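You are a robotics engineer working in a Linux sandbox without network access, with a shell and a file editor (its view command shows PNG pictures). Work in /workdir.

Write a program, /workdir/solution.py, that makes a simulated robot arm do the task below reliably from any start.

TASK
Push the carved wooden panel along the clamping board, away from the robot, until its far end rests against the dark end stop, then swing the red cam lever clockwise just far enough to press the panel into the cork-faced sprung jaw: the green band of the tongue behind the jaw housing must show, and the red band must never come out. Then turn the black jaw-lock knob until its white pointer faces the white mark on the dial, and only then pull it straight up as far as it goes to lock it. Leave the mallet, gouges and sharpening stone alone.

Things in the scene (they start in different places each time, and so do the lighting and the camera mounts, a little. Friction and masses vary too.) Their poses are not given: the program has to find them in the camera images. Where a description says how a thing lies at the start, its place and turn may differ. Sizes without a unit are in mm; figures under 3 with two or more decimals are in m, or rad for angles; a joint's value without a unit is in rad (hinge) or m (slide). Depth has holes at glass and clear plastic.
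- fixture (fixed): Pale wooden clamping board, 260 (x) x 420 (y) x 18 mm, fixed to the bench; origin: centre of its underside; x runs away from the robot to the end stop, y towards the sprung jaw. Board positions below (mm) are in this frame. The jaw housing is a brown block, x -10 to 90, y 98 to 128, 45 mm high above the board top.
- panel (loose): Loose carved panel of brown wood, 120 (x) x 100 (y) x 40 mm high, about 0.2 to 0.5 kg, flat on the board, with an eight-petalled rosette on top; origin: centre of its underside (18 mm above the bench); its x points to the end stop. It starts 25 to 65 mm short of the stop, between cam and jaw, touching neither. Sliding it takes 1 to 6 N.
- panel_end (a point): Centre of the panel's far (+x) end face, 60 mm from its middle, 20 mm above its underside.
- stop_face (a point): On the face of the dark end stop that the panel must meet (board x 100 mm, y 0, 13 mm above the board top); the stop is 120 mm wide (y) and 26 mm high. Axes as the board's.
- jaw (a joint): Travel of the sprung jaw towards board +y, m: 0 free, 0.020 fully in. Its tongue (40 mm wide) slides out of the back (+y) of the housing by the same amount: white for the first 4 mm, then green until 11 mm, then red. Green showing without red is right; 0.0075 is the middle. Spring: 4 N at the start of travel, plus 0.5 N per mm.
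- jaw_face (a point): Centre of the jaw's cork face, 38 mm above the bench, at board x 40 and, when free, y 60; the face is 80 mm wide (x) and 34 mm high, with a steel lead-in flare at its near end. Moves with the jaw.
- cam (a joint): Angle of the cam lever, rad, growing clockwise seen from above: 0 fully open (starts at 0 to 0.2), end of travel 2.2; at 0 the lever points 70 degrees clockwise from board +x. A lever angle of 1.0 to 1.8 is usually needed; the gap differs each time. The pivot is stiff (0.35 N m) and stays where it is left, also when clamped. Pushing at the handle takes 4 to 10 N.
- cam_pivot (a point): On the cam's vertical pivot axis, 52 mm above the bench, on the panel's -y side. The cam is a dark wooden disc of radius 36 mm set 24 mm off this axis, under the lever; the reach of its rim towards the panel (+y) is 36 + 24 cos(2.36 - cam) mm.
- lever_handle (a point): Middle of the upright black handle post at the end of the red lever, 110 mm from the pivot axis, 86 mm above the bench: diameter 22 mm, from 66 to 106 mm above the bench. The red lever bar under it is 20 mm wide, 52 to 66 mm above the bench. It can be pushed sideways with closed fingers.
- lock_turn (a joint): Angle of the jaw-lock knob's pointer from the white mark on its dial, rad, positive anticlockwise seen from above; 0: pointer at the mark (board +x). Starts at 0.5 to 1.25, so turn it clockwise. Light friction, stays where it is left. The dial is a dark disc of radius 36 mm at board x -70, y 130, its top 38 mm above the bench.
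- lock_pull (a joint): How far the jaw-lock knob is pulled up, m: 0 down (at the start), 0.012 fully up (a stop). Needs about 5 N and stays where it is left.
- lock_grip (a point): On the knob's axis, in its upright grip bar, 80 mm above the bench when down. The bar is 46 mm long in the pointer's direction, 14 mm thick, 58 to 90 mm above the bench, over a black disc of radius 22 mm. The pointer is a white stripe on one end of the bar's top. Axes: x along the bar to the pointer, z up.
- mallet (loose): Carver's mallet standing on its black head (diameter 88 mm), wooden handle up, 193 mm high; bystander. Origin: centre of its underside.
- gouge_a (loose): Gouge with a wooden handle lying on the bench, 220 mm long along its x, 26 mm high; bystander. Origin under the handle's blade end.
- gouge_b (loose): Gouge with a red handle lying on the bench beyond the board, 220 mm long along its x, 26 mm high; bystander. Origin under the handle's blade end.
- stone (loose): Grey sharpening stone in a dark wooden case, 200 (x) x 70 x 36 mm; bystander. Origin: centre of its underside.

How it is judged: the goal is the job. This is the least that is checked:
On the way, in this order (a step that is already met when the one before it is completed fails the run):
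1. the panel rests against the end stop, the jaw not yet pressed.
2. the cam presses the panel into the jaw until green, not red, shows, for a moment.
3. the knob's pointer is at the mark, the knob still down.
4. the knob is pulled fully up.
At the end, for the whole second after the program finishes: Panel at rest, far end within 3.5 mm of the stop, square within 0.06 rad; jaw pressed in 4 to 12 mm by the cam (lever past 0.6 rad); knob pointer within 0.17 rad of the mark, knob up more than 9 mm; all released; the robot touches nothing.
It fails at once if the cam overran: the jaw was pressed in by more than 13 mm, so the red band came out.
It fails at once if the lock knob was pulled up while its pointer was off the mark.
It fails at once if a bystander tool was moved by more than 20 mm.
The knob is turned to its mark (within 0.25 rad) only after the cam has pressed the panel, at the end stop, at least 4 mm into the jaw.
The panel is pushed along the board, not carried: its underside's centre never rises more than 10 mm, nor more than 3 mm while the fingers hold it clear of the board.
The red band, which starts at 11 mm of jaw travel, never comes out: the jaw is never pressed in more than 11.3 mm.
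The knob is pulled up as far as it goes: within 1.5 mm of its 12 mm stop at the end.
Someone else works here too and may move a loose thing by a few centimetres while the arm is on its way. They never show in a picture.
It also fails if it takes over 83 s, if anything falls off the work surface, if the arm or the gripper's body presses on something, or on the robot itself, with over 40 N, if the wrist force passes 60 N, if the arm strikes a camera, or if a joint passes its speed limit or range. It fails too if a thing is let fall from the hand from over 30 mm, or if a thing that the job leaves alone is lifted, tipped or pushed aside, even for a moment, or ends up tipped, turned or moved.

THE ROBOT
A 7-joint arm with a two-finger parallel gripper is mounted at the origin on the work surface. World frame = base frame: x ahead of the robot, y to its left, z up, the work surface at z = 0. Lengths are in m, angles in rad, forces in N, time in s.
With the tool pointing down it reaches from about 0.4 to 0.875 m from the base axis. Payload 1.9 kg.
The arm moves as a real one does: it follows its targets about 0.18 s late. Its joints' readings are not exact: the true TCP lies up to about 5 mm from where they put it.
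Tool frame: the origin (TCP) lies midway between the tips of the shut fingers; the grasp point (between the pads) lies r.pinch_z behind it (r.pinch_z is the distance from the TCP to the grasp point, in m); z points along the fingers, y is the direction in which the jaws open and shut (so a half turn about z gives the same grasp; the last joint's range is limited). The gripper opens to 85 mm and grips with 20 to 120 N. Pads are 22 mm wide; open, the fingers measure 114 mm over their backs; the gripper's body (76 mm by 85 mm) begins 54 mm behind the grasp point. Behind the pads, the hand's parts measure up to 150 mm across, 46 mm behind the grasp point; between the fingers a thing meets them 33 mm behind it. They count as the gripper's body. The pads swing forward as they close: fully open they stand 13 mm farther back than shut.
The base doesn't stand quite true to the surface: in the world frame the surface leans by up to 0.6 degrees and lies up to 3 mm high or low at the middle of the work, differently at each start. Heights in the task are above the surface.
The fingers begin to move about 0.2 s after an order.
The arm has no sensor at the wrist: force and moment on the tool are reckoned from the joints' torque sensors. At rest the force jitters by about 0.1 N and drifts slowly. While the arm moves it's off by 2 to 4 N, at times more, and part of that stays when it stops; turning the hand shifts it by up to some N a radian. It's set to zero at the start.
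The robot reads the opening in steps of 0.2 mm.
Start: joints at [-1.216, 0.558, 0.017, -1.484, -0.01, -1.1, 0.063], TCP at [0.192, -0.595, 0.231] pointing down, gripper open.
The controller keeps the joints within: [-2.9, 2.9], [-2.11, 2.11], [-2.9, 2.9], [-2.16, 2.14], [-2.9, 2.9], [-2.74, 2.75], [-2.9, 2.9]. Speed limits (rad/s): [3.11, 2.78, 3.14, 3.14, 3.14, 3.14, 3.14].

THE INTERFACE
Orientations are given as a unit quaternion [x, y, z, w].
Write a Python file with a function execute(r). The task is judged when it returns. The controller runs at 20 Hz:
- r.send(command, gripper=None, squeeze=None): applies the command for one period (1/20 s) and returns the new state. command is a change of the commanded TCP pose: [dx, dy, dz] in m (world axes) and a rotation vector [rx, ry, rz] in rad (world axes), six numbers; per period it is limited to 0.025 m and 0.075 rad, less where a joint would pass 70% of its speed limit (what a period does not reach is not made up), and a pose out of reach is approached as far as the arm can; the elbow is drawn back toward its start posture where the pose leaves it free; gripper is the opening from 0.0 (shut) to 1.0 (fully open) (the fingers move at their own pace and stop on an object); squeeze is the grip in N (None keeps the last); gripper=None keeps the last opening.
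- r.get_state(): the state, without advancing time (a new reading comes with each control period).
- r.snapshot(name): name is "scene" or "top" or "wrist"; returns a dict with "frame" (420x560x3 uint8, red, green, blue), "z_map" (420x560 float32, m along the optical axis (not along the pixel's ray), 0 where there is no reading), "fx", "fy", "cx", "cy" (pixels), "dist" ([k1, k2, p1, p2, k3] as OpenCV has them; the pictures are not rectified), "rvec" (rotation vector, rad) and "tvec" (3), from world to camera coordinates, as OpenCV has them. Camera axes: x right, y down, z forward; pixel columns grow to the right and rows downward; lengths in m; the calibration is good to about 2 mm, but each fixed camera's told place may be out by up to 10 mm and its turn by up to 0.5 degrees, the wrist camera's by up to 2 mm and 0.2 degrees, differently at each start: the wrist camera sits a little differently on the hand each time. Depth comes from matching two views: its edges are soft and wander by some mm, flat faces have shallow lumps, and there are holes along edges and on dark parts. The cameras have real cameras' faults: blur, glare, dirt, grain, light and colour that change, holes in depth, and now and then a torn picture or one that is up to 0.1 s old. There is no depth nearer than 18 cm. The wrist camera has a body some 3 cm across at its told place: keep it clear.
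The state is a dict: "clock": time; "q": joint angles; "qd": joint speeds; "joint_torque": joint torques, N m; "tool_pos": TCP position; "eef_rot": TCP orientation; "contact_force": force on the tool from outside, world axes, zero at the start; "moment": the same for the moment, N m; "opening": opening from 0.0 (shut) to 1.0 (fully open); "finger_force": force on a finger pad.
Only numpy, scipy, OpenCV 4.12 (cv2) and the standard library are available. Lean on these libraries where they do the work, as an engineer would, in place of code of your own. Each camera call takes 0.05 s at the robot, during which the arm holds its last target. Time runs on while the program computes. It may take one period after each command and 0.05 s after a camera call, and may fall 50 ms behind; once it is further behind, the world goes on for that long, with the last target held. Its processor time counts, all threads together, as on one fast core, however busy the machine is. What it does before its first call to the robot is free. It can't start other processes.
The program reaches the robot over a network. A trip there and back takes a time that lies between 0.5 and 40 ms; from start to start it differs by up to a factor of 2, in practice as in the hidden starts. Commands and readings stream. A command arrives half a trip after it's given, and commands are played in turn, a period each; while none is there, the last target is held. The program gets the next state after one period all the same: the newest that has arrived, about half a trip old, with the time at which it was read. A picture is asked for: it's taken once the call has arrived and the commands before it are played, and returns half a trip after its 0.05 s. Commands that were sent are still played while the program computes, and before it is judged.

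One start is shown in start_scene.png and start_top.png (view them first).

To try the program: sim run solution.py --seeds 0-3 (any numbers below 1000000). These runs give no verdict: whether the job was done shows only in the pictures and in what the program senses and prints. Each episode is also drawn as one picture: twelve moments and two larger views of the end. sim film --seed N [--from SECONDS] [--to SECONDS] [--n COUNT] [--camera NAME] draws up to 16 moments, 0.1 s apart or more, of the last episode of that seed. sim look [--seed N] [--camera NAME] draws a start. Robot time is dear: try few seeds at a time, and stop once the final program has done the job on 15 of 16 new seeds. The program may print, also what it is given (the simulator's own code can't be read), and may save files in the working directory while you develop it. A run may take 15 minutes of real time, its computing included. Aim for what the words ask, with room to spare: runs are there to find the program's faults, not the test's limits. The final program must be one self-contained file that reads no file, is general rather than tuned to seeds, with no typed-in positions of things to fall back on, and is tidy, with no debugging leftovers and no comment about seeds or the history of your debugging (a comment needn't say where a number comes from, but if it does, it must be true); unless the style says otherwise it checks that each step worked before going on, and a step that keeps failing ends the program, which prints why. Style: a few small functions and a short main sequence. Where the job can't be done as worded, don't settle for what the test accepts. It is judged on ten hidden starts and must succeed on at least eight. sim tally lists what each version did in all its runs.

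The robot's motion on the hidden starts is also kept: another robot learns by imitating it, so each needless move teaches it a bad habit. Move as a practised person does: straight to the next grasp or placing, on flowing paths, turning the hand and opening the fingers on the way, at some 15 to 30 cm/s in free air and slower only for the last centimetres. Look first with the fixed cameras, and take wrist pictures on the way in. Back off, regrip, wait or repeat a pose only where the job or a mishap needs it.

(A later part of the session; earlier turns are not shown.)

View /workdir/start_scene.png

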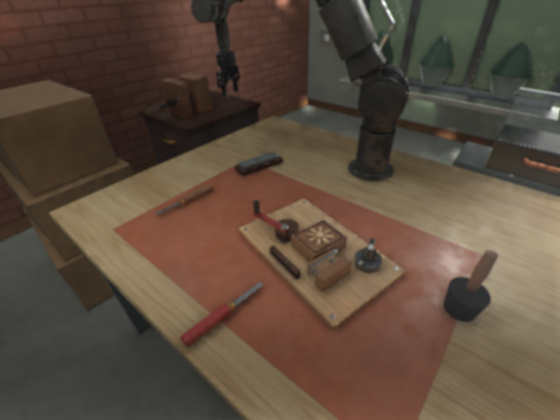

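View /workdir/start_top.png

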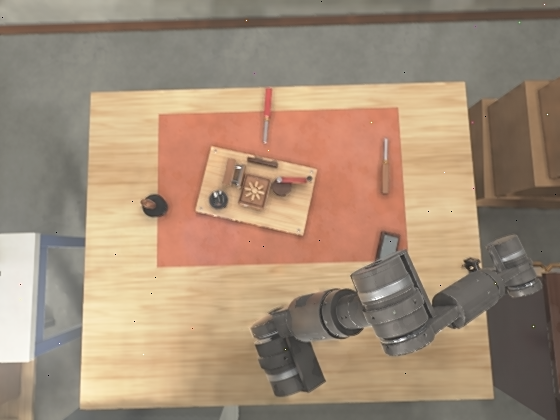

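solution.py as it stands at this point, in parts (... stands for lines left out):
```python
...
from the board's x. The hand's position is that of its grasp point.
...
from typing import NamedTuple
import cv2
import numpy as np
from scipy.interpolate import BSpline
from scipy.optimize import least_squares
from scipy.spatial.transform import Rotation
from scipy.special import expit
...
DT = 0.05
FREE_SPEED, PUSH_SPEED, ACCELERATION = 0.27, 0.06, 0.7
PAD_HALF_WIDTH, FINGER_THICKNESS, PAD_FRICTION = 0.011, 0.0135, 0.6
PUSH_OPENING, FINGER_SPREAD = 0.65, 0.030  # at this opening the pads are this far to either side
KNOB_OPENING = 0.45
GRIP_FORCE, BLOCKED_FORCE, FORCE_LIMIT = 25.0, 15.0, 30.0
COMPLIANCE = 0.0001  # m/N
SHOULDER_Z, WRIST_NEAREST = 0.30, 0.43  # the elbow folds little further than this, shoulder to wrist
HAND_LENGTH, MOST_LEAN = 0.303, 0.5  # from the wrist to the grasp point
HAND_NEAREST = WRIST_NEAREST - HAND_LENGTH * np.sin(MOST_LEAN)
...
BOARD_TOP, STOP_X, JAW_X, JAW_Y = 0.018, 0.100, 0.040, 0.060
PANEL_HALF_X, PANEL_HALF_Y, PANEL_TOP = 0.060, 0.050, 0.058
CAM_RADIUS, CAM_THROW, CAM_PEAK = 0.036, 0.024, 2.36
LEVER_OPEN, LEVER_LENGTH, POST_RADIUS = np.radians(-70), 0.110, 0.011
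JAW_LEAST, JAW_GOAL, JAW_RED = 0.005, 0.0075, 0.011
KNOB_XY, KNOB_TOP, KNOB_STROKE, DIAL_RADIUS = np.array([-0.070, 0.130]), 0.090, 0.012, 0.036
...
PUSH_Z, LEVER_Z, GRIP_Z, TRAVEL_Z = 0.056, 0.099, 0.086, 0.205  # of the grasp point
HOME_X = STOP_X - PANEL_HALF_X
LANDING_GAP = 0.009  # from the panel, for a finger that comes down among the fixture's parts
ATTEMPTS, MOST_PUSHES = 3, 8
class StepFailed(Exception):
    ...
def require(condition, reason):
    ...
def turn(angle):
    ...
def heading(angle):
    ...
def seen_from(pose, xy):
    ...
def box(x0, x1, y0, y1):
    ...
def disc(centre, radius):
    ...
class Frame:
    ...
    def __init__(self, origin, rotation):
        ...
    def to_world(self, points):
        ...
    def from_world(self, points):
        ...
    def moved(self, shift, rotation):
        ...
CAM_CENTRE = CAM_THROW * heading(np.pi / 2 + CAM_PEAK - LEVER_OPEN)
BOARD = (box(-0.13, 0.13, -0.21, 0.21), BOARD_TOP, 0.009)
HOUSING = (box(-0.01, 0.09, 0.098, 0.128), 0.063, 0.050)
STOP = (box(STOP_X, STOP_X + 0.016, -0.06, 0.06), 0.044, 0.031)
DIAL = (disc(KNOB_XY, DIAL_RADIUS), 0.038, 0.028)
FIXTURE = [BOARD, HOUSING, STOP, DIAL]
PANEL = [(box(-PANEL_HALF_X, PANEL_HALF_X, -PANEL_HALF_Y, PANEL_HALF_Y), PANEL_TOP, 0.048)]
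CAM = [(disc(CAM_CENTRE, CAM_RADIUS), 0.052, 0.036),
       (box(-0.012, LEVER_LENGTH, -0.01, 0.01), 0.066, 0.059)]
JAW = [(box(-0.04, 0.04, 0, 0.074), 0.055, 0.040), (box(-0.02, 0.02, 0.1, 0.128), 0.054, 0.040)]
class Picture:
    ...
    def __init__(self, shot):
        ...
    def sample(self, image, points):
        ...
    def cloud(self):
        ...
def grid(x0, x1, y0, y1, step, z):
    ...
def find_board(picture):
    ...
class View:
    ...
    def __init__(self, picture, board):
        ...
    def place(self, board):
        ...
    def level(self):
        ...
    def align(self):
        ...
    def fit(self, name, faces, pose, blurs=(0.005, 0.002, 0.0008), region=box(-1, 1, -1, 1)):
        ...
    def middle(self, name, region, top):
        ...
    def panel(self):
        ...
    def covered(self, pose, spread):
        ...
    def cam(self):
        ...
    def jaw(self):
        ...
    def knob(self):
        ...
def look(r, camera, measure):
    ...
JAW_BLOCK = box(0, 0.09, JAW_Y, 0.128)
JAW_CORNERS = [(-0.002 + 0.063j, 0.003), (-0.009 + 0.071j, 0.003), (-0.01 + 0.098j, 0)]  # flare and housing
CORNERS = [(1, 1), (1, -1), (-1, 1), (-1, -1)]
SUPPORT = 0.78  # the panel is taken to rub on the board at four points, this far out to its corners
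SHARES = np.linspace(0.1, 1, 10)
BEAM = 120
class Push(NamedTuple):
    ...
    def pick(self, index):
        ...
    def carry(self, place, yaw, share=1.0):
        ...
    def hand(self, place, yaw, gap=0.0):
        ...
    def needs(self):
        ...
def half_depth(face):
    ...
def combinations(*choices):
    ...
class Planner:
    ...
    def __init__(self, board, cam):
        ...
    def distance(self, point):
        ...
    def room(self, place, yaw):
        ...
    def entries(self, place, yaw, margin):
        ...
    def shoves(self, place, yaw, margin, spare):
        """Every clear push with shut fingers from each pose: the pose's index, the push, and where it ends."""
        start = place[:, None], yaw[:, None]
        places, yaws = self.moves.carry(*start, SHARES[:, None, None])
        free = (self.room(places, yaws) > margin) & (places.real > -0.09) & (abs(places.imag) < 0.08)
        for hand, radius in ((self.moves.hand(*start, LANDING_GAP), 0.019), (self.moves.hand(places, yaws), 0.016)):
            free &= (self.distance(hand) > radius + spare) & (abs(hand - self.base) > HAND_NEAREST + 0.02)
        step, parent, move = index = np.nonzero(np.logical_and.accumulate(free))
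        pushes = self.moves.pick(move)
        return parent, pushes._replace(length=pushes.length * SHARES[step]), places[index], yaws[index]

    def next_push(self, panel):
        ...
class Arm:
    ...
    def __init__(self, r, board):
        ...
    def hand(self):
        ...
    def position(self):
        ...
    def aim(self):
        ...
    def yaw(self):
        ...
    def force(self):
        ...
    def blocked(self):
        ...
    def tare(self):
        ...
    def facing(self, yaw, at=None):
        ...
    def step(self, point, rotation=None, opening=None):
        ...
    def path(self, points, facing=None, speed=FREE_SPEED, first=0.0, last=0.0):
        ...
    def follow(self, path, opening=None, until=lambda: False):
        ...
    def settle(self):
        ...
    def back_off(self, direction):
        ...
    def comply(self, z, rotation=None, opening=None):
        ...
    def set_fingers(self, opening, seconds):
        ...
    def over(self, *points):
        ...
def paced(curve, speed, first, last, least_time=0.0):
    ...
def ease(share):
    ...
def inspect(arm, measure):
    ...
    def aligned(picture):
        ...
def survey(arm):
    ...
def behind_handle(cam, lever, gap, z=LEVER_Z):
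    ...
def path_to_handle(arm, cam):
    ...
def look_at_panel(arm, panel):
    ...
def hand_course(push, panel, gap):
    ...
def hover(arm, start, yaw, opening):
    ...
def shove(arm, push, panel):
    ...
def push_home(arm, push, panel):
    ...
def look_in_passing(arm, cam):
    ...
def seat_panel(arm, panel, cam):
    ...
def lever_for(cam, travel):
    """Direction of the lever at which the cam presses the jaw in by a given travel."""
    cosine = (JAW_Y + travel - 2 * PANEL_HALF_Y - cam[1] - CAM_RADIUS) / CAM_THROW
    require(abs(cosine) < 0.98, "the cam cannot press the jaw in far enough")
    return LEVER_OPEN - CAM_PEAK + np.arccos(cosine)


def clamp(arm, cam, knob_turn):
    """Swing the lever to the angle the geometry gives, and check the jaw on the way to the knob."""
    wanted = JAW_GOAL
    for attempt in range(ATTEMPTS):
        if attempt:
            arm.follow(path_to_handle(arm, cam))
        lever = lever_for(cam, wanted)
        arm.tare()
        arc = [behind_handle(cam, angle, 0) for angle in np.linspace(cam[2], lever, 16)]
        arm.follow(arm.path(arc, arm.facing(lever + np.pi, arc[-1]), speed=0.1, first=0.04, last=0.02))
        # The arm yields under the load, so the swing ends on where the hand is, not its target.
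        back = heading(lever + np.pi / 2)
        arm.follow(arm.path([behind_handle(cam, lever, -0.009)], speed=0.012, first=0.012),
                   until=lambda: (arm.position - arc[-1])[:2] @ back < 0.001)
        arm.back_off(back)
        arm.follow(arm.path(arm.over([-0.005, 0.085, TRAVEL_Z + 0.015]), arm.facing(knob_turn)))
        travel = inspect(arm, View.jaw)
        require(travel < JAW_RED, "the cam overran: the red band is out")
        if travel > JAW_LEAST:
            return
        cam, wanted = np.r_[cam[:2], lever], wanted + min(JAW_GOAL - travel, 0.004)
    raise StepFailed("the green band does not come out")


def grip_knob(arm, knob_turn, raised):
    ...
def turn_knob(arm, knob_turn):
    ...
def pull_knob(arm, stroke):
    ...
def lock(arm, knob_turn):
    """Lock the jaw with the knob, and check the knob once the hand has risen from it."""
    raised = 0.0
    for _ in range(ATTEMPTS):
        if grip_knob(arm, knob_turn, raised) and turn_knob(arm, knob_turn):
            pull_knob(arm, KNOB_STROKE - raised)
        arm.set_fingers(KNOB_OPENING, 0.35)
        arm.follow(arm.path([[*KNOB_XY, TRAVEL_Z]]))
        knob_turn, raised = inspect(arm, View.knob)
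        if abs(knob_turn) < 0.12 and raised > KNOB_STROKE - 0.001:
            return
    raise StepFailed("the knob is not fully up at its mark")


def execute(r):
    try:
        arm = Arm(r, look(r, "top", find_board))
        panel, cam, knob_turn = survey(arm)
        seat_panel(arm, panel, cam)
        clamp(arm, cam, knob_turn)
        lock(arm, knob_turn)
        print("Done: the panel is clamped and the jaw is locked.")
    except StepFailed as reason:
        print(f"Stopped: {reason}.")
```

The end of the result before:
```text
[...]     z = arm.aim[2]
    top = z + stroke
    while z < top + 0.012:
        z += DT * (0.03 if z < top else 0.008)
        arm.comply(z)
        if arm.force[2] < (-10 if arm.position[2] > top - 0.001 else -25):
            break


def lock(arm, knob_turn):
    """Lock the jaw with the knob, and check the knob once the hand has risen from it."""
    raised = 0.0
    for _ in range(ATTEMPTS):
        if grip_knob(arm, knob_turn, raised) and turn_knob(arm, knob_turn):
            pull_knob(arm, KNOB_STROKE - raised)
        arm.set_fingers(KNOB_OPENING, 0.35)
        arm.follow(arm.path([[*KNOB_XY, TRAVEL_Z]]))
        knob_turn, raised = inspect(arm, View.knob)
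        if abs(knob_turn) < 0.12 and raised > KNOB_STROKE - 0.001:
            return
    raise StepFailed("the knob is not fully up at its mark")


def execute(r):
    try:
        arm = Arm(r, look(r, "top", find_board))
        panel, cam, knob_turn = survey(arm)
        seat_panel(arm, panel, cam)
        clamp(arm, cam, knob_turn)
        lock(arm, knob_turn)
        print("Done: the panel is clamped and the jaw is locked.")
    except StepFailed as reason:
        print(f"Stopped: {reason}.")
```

```bash
cd /workdir && python3 - <<'E'
s=open('solution.py').read()
def rep(a,b):
    global s
    assert s.count(a)==1,a
    s=s.replace(a,b)
rep('''        if travel > JAW_LEAST:
            return
''','''        if travel > JAW_LEAST:
            return travel
''')
rep('''raised > KNOB_STROKE - 0.001:
            return
''','''raised > KNOB_STROKE - 0.001:
            return raised
''')
rep('''        clamp(arm, cam, knob_turn)
        lock(arm, knob_turn)
        print("Done: the panel is clamped and the jaw is locked.")
''','''        travel = clamp(arm, cam, knob_turn)
        raised = lock(arm, knob_turn)
        print(f"Done: the jaw is {1000 * travel:.1f} mm in and the knob {1000 * raised:.1f} mm up.")
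''')
rep('''        """Every clear push with shut fingers from each pose: the pose's index, the push, and where it ends."""''',
'''        """Every clear push with shut fingers from each pose: the pose's index, the push, its end."""''')
rep('''            free &= (self.distance(hand) > radius + spare) & (abs(hand - self.base) > HAND_NEAREST + 0.02)''',
'''            free &= (self.distance(hand) > radius + spare) & (abs(hand - self.base) > HAND_NEAREST + 0.02)''')
open('solution.py','w').write(s)
E
sim run solution.py --seeds 100-107
```

```text
seed 100: ran (20.84 s, 0.06 s of it while the program computed)
  peaks (forces smoothed over 0.04 s; joint_speed as a share of its limit): {'wrist_N': 29.53, 'joint_speed': 0.44}
  printed:
    Done: the jaw is 8.1 mm in and the knob 12.7 mm up.
seed 101: ran (20.02 s, 0.05 s of it while the program computed)
  peaks (forces smoothed over 0.04 s; joint_speed as a share of its limit): {'wrist_N': 29.53, 'joint_speed': 0.37}
  printed:
    Done: the jaw is 8.5 mm in and the knob 12.3 mm up.
seed 102: ran (20.11 s, 0.05 s of it while the program computed)
  peaks (forces smoothed over 0.04 s; joint_speed as a share of its limit): {'wrist_N': 28.29, 'joint_speed': 0.38}
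  printed:
    Done: the jaw is 7.6 mm in and the knob 12.2 mm up.
seed 103: ran (21.77 s, 0.06 s of it while the program computed)
  peaks (forces smoothed over 0.04 s; joint_speed as a share of its limit): {'wrist_N': 33.74, 'joint_speed': 0.34}
  printed:
    Done: the jaw is 7.0 mm in and the knob 12.1 mm up.
seed 104: ran (20.57 s, 0.06 s of it while the program computed)
  peaks (forces smoothed over 0.04 s; joint_speed as a share of its limit): {'wrist_N': 39.97, 'joint_speed': 0.42}
  printed:
    Done: the jaw is 7.6 mm in and the knob 12.0 mm up.
seed 105: ran (20.64 s, 0.06 s of it while the program computed)
  peaks (forces smoothed over 0.04 s; joint_speed as a share of its limit): {'wrist_N': 25.13, 'joint_speed': 0.4}
  printed:
    Done: the jaw is 6.7 mm in and the knob 11.9 mm up.
seed 106: ran (20.62 s, 0.05 s of it while the program computed)
  peaks (forces smoothed over 0.04 s; joint_speed as a share of its limit): {'wrist_N': 30.95, 'joint_speed': 0.4}
  printed:
    Done: the jaw is 8.2 mm in and the knob 12.1 mm up.
seed 107: ran (28.06 s, 0.05 s of it while the program computed)
  peaks (forces smoothed over 0.04 s; joint_speed as a share of its limit): {'wrist_N': 27.75, 'joint_speed': 0.37}
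  printed:
    Done: the jaw is 8.1 mm in and the knob 12.2 mm up.
seed 100 drawn, picture: /workdir/pics/film_83_100.png
seed 101 drawn, picture: /workdir/pics/film_83_101.png
seed 102 drawn, picture: /workdir/pics/film_83_102.png
seed 103 drawn, picture: /workdir/pics/film_83_103.png
seed 104 drawn, picture: /workdir/pics/film_83_104.png
seed 105 drawn, picture: /workdir/pics/film_83_105.png
seed 106 drawn, picture: /workdir/pics/film_83_106.png
seed 107 drawn, picture: /workdir/pics/film_83_107.png
8 run
```

```bash
cd /workdir && sim run solution.py --seeds 108-115
```

View /workdir/pics/film_83_107.png

```text
seed 108: ran (22.18 s, 0.07 s of it while the program computed)
  peaks (forces smoothed over 0.04 s; joint_speed as a share of its limit): {'wrist_N': 27.48, 'joint_speed': 0.4}
  printed:
    Done: the jaw is 8.4 mm in and the knob 12.3 mm up.
seed 109: ran (20.23 s, 0.07 s of it while the program computed)
  peaks (forces smoothed over 0.04 s; joint_speed as a share of its limit): {'wrist_N': 32.93, 'joint_speed': 0.39}
  printed:
    Done: the jaw is 7.6 mm in and the knob 12.0 mm up.
seed 110: ran (29.5 s, 0.05 s of it while the program computed)
  peaks (forces smoothed over 0.04 s; joint_speed as a share of its limit): {'wrist_N': 31.89, 'joint_speed': 0.36}
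  printed:
    Done: the jaw is 7.9 mm in and the knob 12.0 mm up.
seed 111: ran (27.83 s, 0.06 s of it while the program computed)
  peaks (forces smoothed over 0.04 s; joint_speed as a share of its limit): {'wrist_N': 28.12, 'joint_speed': 0.39}
  printed:
    Done: the jaw is 7.3 mm in and the knob 11.9 mm up.
seed 112: ran (27.35 s, 0.05 s of it while the program computed)
  peaks (forces smoothed over 0.04 s; joint_speed as a share of its limit): {'wrist_N': 32.24, 'joint_speed': 0.43}
  printed:
    Done: the jaw is 6.8 mm in and the knob 12.0 mm up.
seed 113: ran (20.21 s)
  peaks (forces smoothed over 0.04 s; joint_speed as a share of its limit): {'wrist_N': 26.86, 'joint_speed': 0.36}
  printed:
    Done: the jaw is 6.6 mm in and the knob 11.8 mm up.
seed 114: ran (19.41 s, 0.06 s of it while the program computed)
  peaks (forces smoothed over 0.04 s; joint_speed as a share of its limit): {'wrist_N': 26.75, 'joint_speed': 0.34}
  printed:
    Done: the jaw is 8.3 mm in and the knob 12.3 mm up.
seed 115: ran (32.46 s, 0.16 s of it while the program computed)
  peaks (forces smoothed over 0.04 s; joint_speed as a share of its limit): {'wrist_N': 28.37, 'joint_speed': 0.37}
  printed:
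    Done: the jaw is 7.7 mm in and the knob 12.3 mm up.
seed 108 drawn, picture: /workdir/pics/film_91_108.png
seed 109 drawn, picture: /workdir/pics/film_91_109.png
seed 110 drawn, picture: /workdir/pics/film_91_110.png
seed 111 drawn, picture: /workdir/pics/film_91_111.png
seed 112 drawn, picture: /workdir/pics/film_91_112.png
seed 113 drawn, picture: /workdir/pics/film_91_113.png
seed 114 drawn, picture: /workdir/pics/film_91_114.png
seed 115 drawn, picture: /workdir/pics/film_91_115.png
8 run
```

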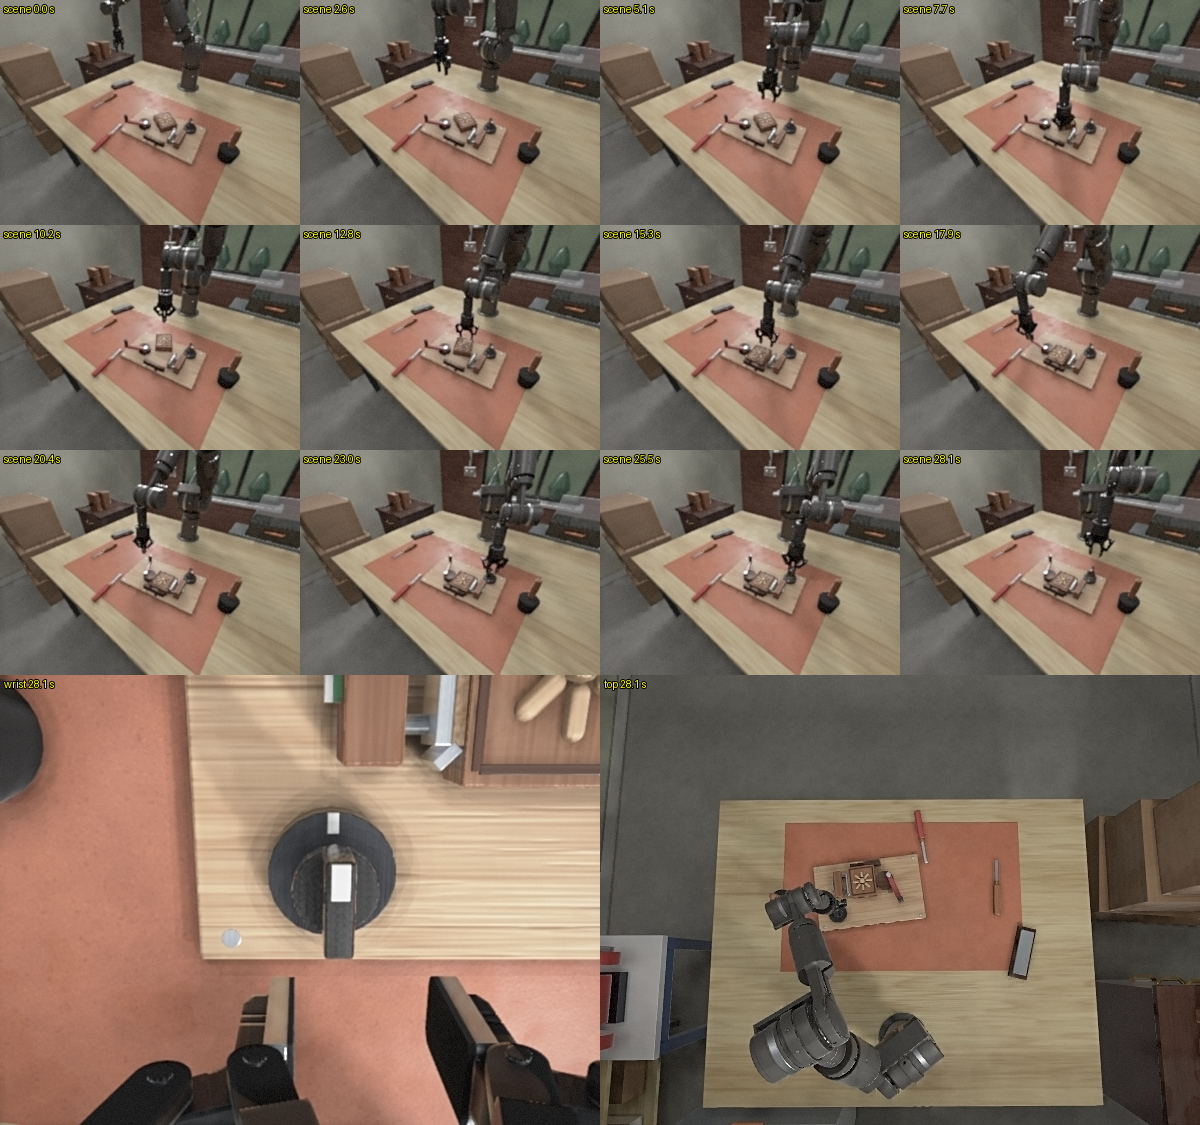

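```bash
cd /workdir && python3 - <<'E'
import cv2,glob,numpy as np
T=[]
for s in range(100,116):
    im=cv2.imread(glob.glob('pics/film_*_%d.png'%s)[-1])
    w=im[675:975,250:550]; t=cv2.resize(im[810:960,790:990],(400,300),interpolation=cv2.INTER_CUBIC)[:,40:340]
    x=np.hstack([w,t]).copy(); cv2.putText(x,str(s),(5,290),0,.8,(255,0,0),2); T.append(x)
cv2.imwrite('dev/a.png',np.vstack([np.hstack(T[i:i+2]) for i in range(0,8,2)]))
cv2.imwrite('dev/b.png',np.vstack([np.hstack(T[i:i+2]) for i in range(8,16,2)]))
E
sim tally | tail -9
```

View /workdir/dev/a.png

View /workdir/dev/b.png

```text
version 10, dev/w.py: 4 runs, on seeds 9-10,12,16; peak wrist force 55 N, highest fall 0 mm, largest shift of a thing to be left alone 0 mm
version 11, dev/w.py: 4 runs, on seeds 9-10,12,16; peak wrist force 33 N, highest fall 0 mm, largest shift of a thing to be left alone 0 mm
version 12, dev/w.py: 9 runs, on seeds 3,11,19,22,25,28,52,54,57; peak wrist force 33 N, highest fall 0 mm, largest shift of a thing to be left alone 0 mm
version 13, dev/inj.py: 2 runs, on seeds 4-5; peak wrist force 75 N, highest fall 0 mm, largest shift of a thing to be left alone 0 mm
version 14, dev/inj.py: 2 runs, on seeds 4-5; peak wrist force 68 N, highest fall 0 mm, largest shift of a thing to be left alone 0 mm
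version 15, dev/inj.py: 1 runs, on seeds 4; peak wrist force 63 N, highest fall 0 mm, largest shift of a thing to be left alone 0 mm
version 16, dev/inj.py: 2 runs, on seeds 4-5; peak wrist force 41 N, highest fall 0 mm, largest shift of a thing to be left alone 0 mm
version 17, dev/w.py: 4 runs, on seeds 32,41,43,48; peak wrist force 39 N, highest fall 0 mm, largest shift of a thing to be left alone 0 mm
version 18, solution.py as it stands: 16 runs, on seeds 100-115; peak wrist force 40 N, highest fall 0 mm, largest shift of a thing to be left alone 0 mm
```

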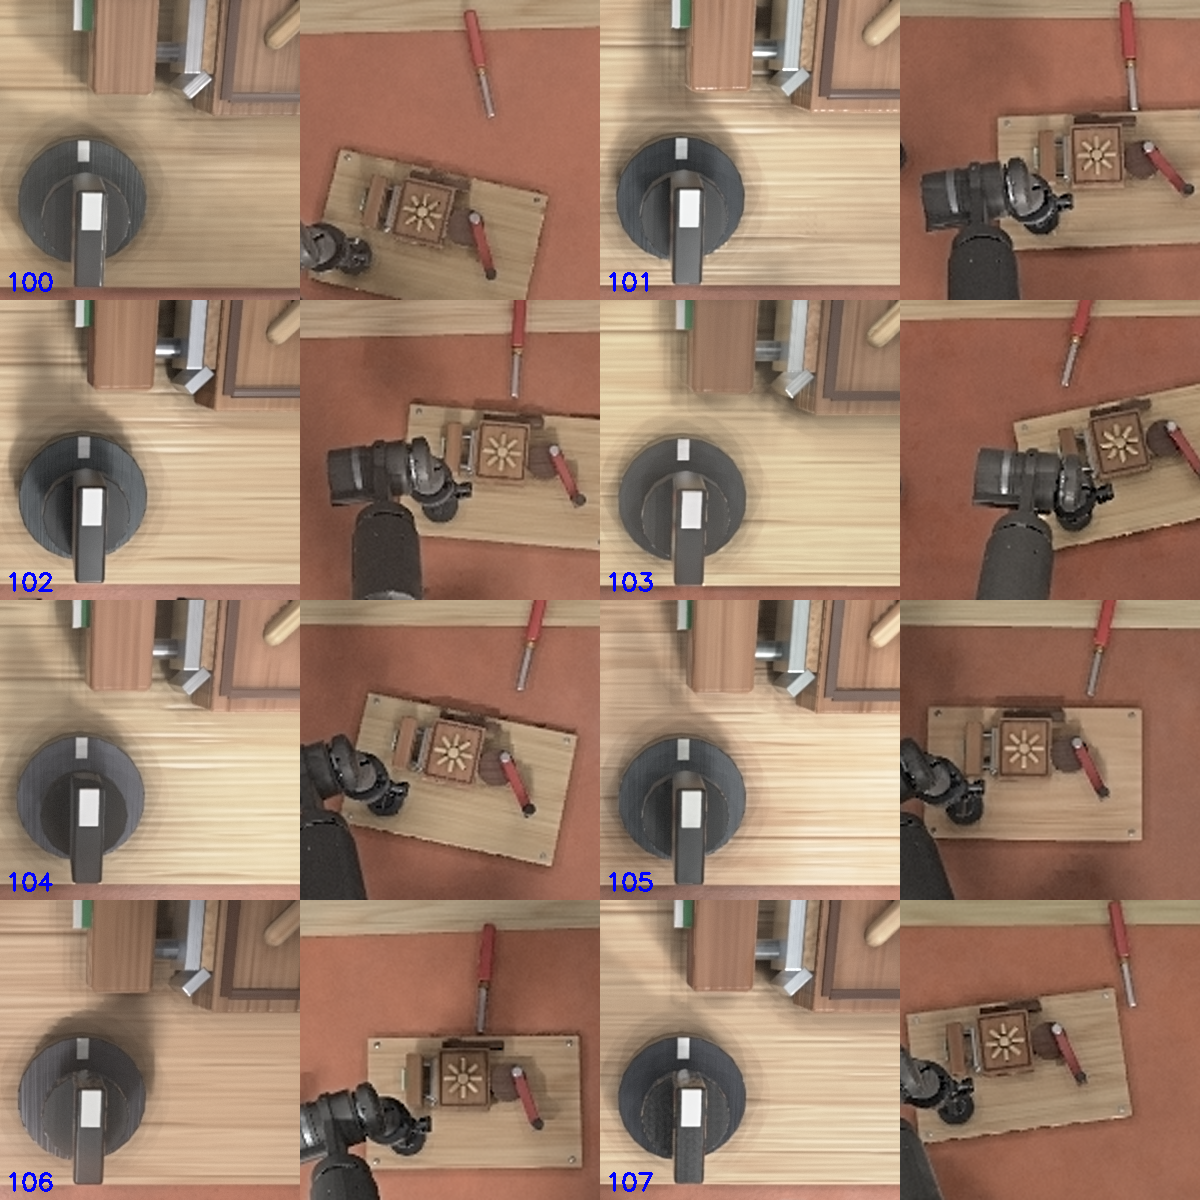

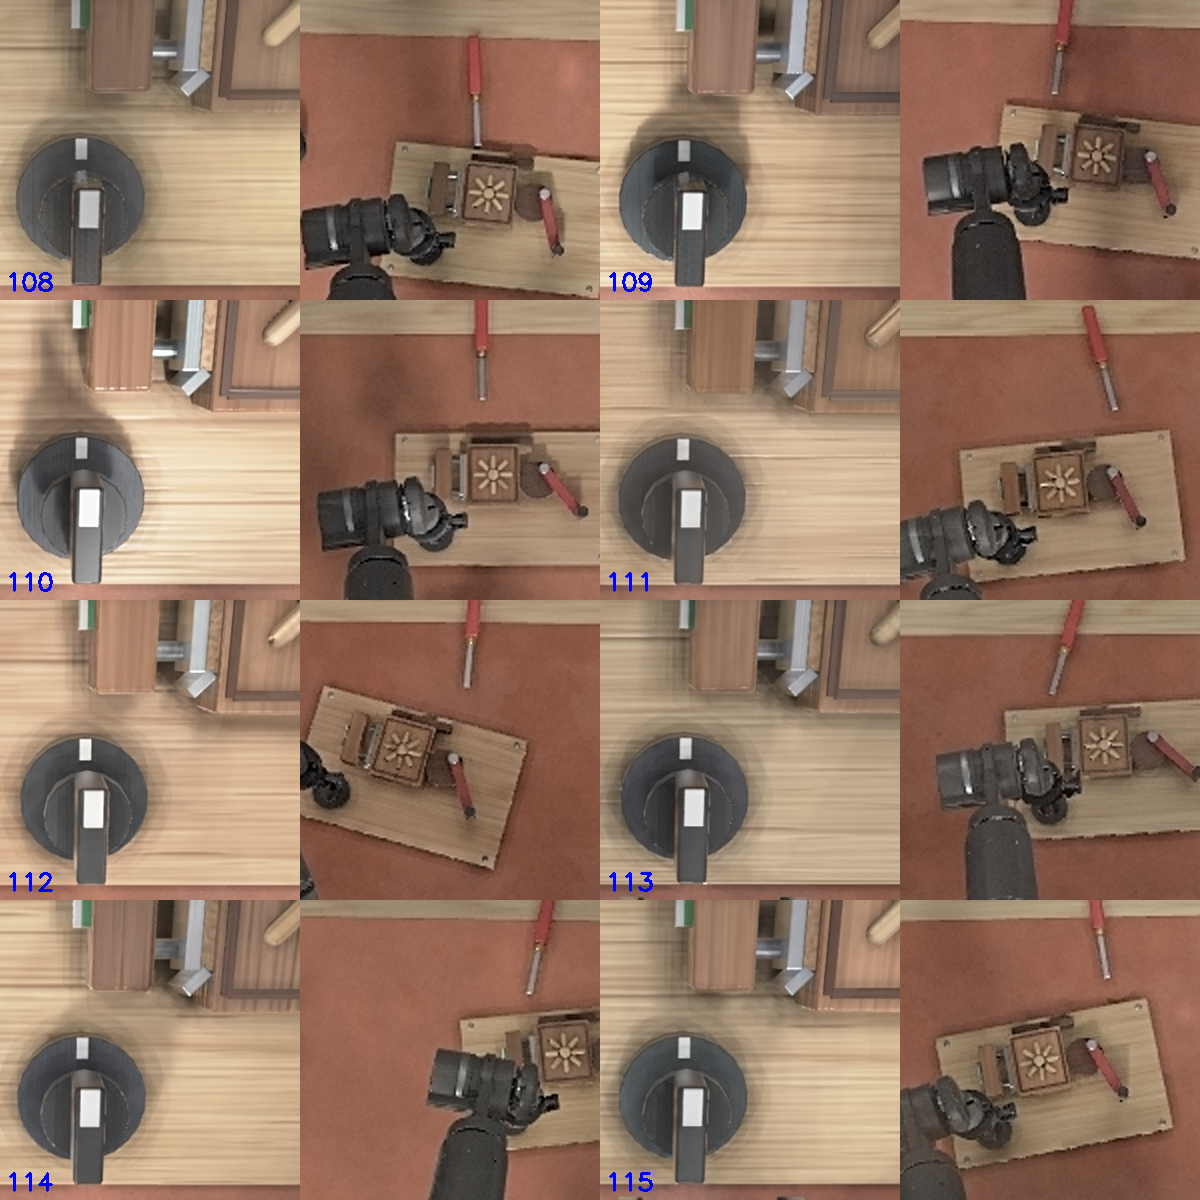

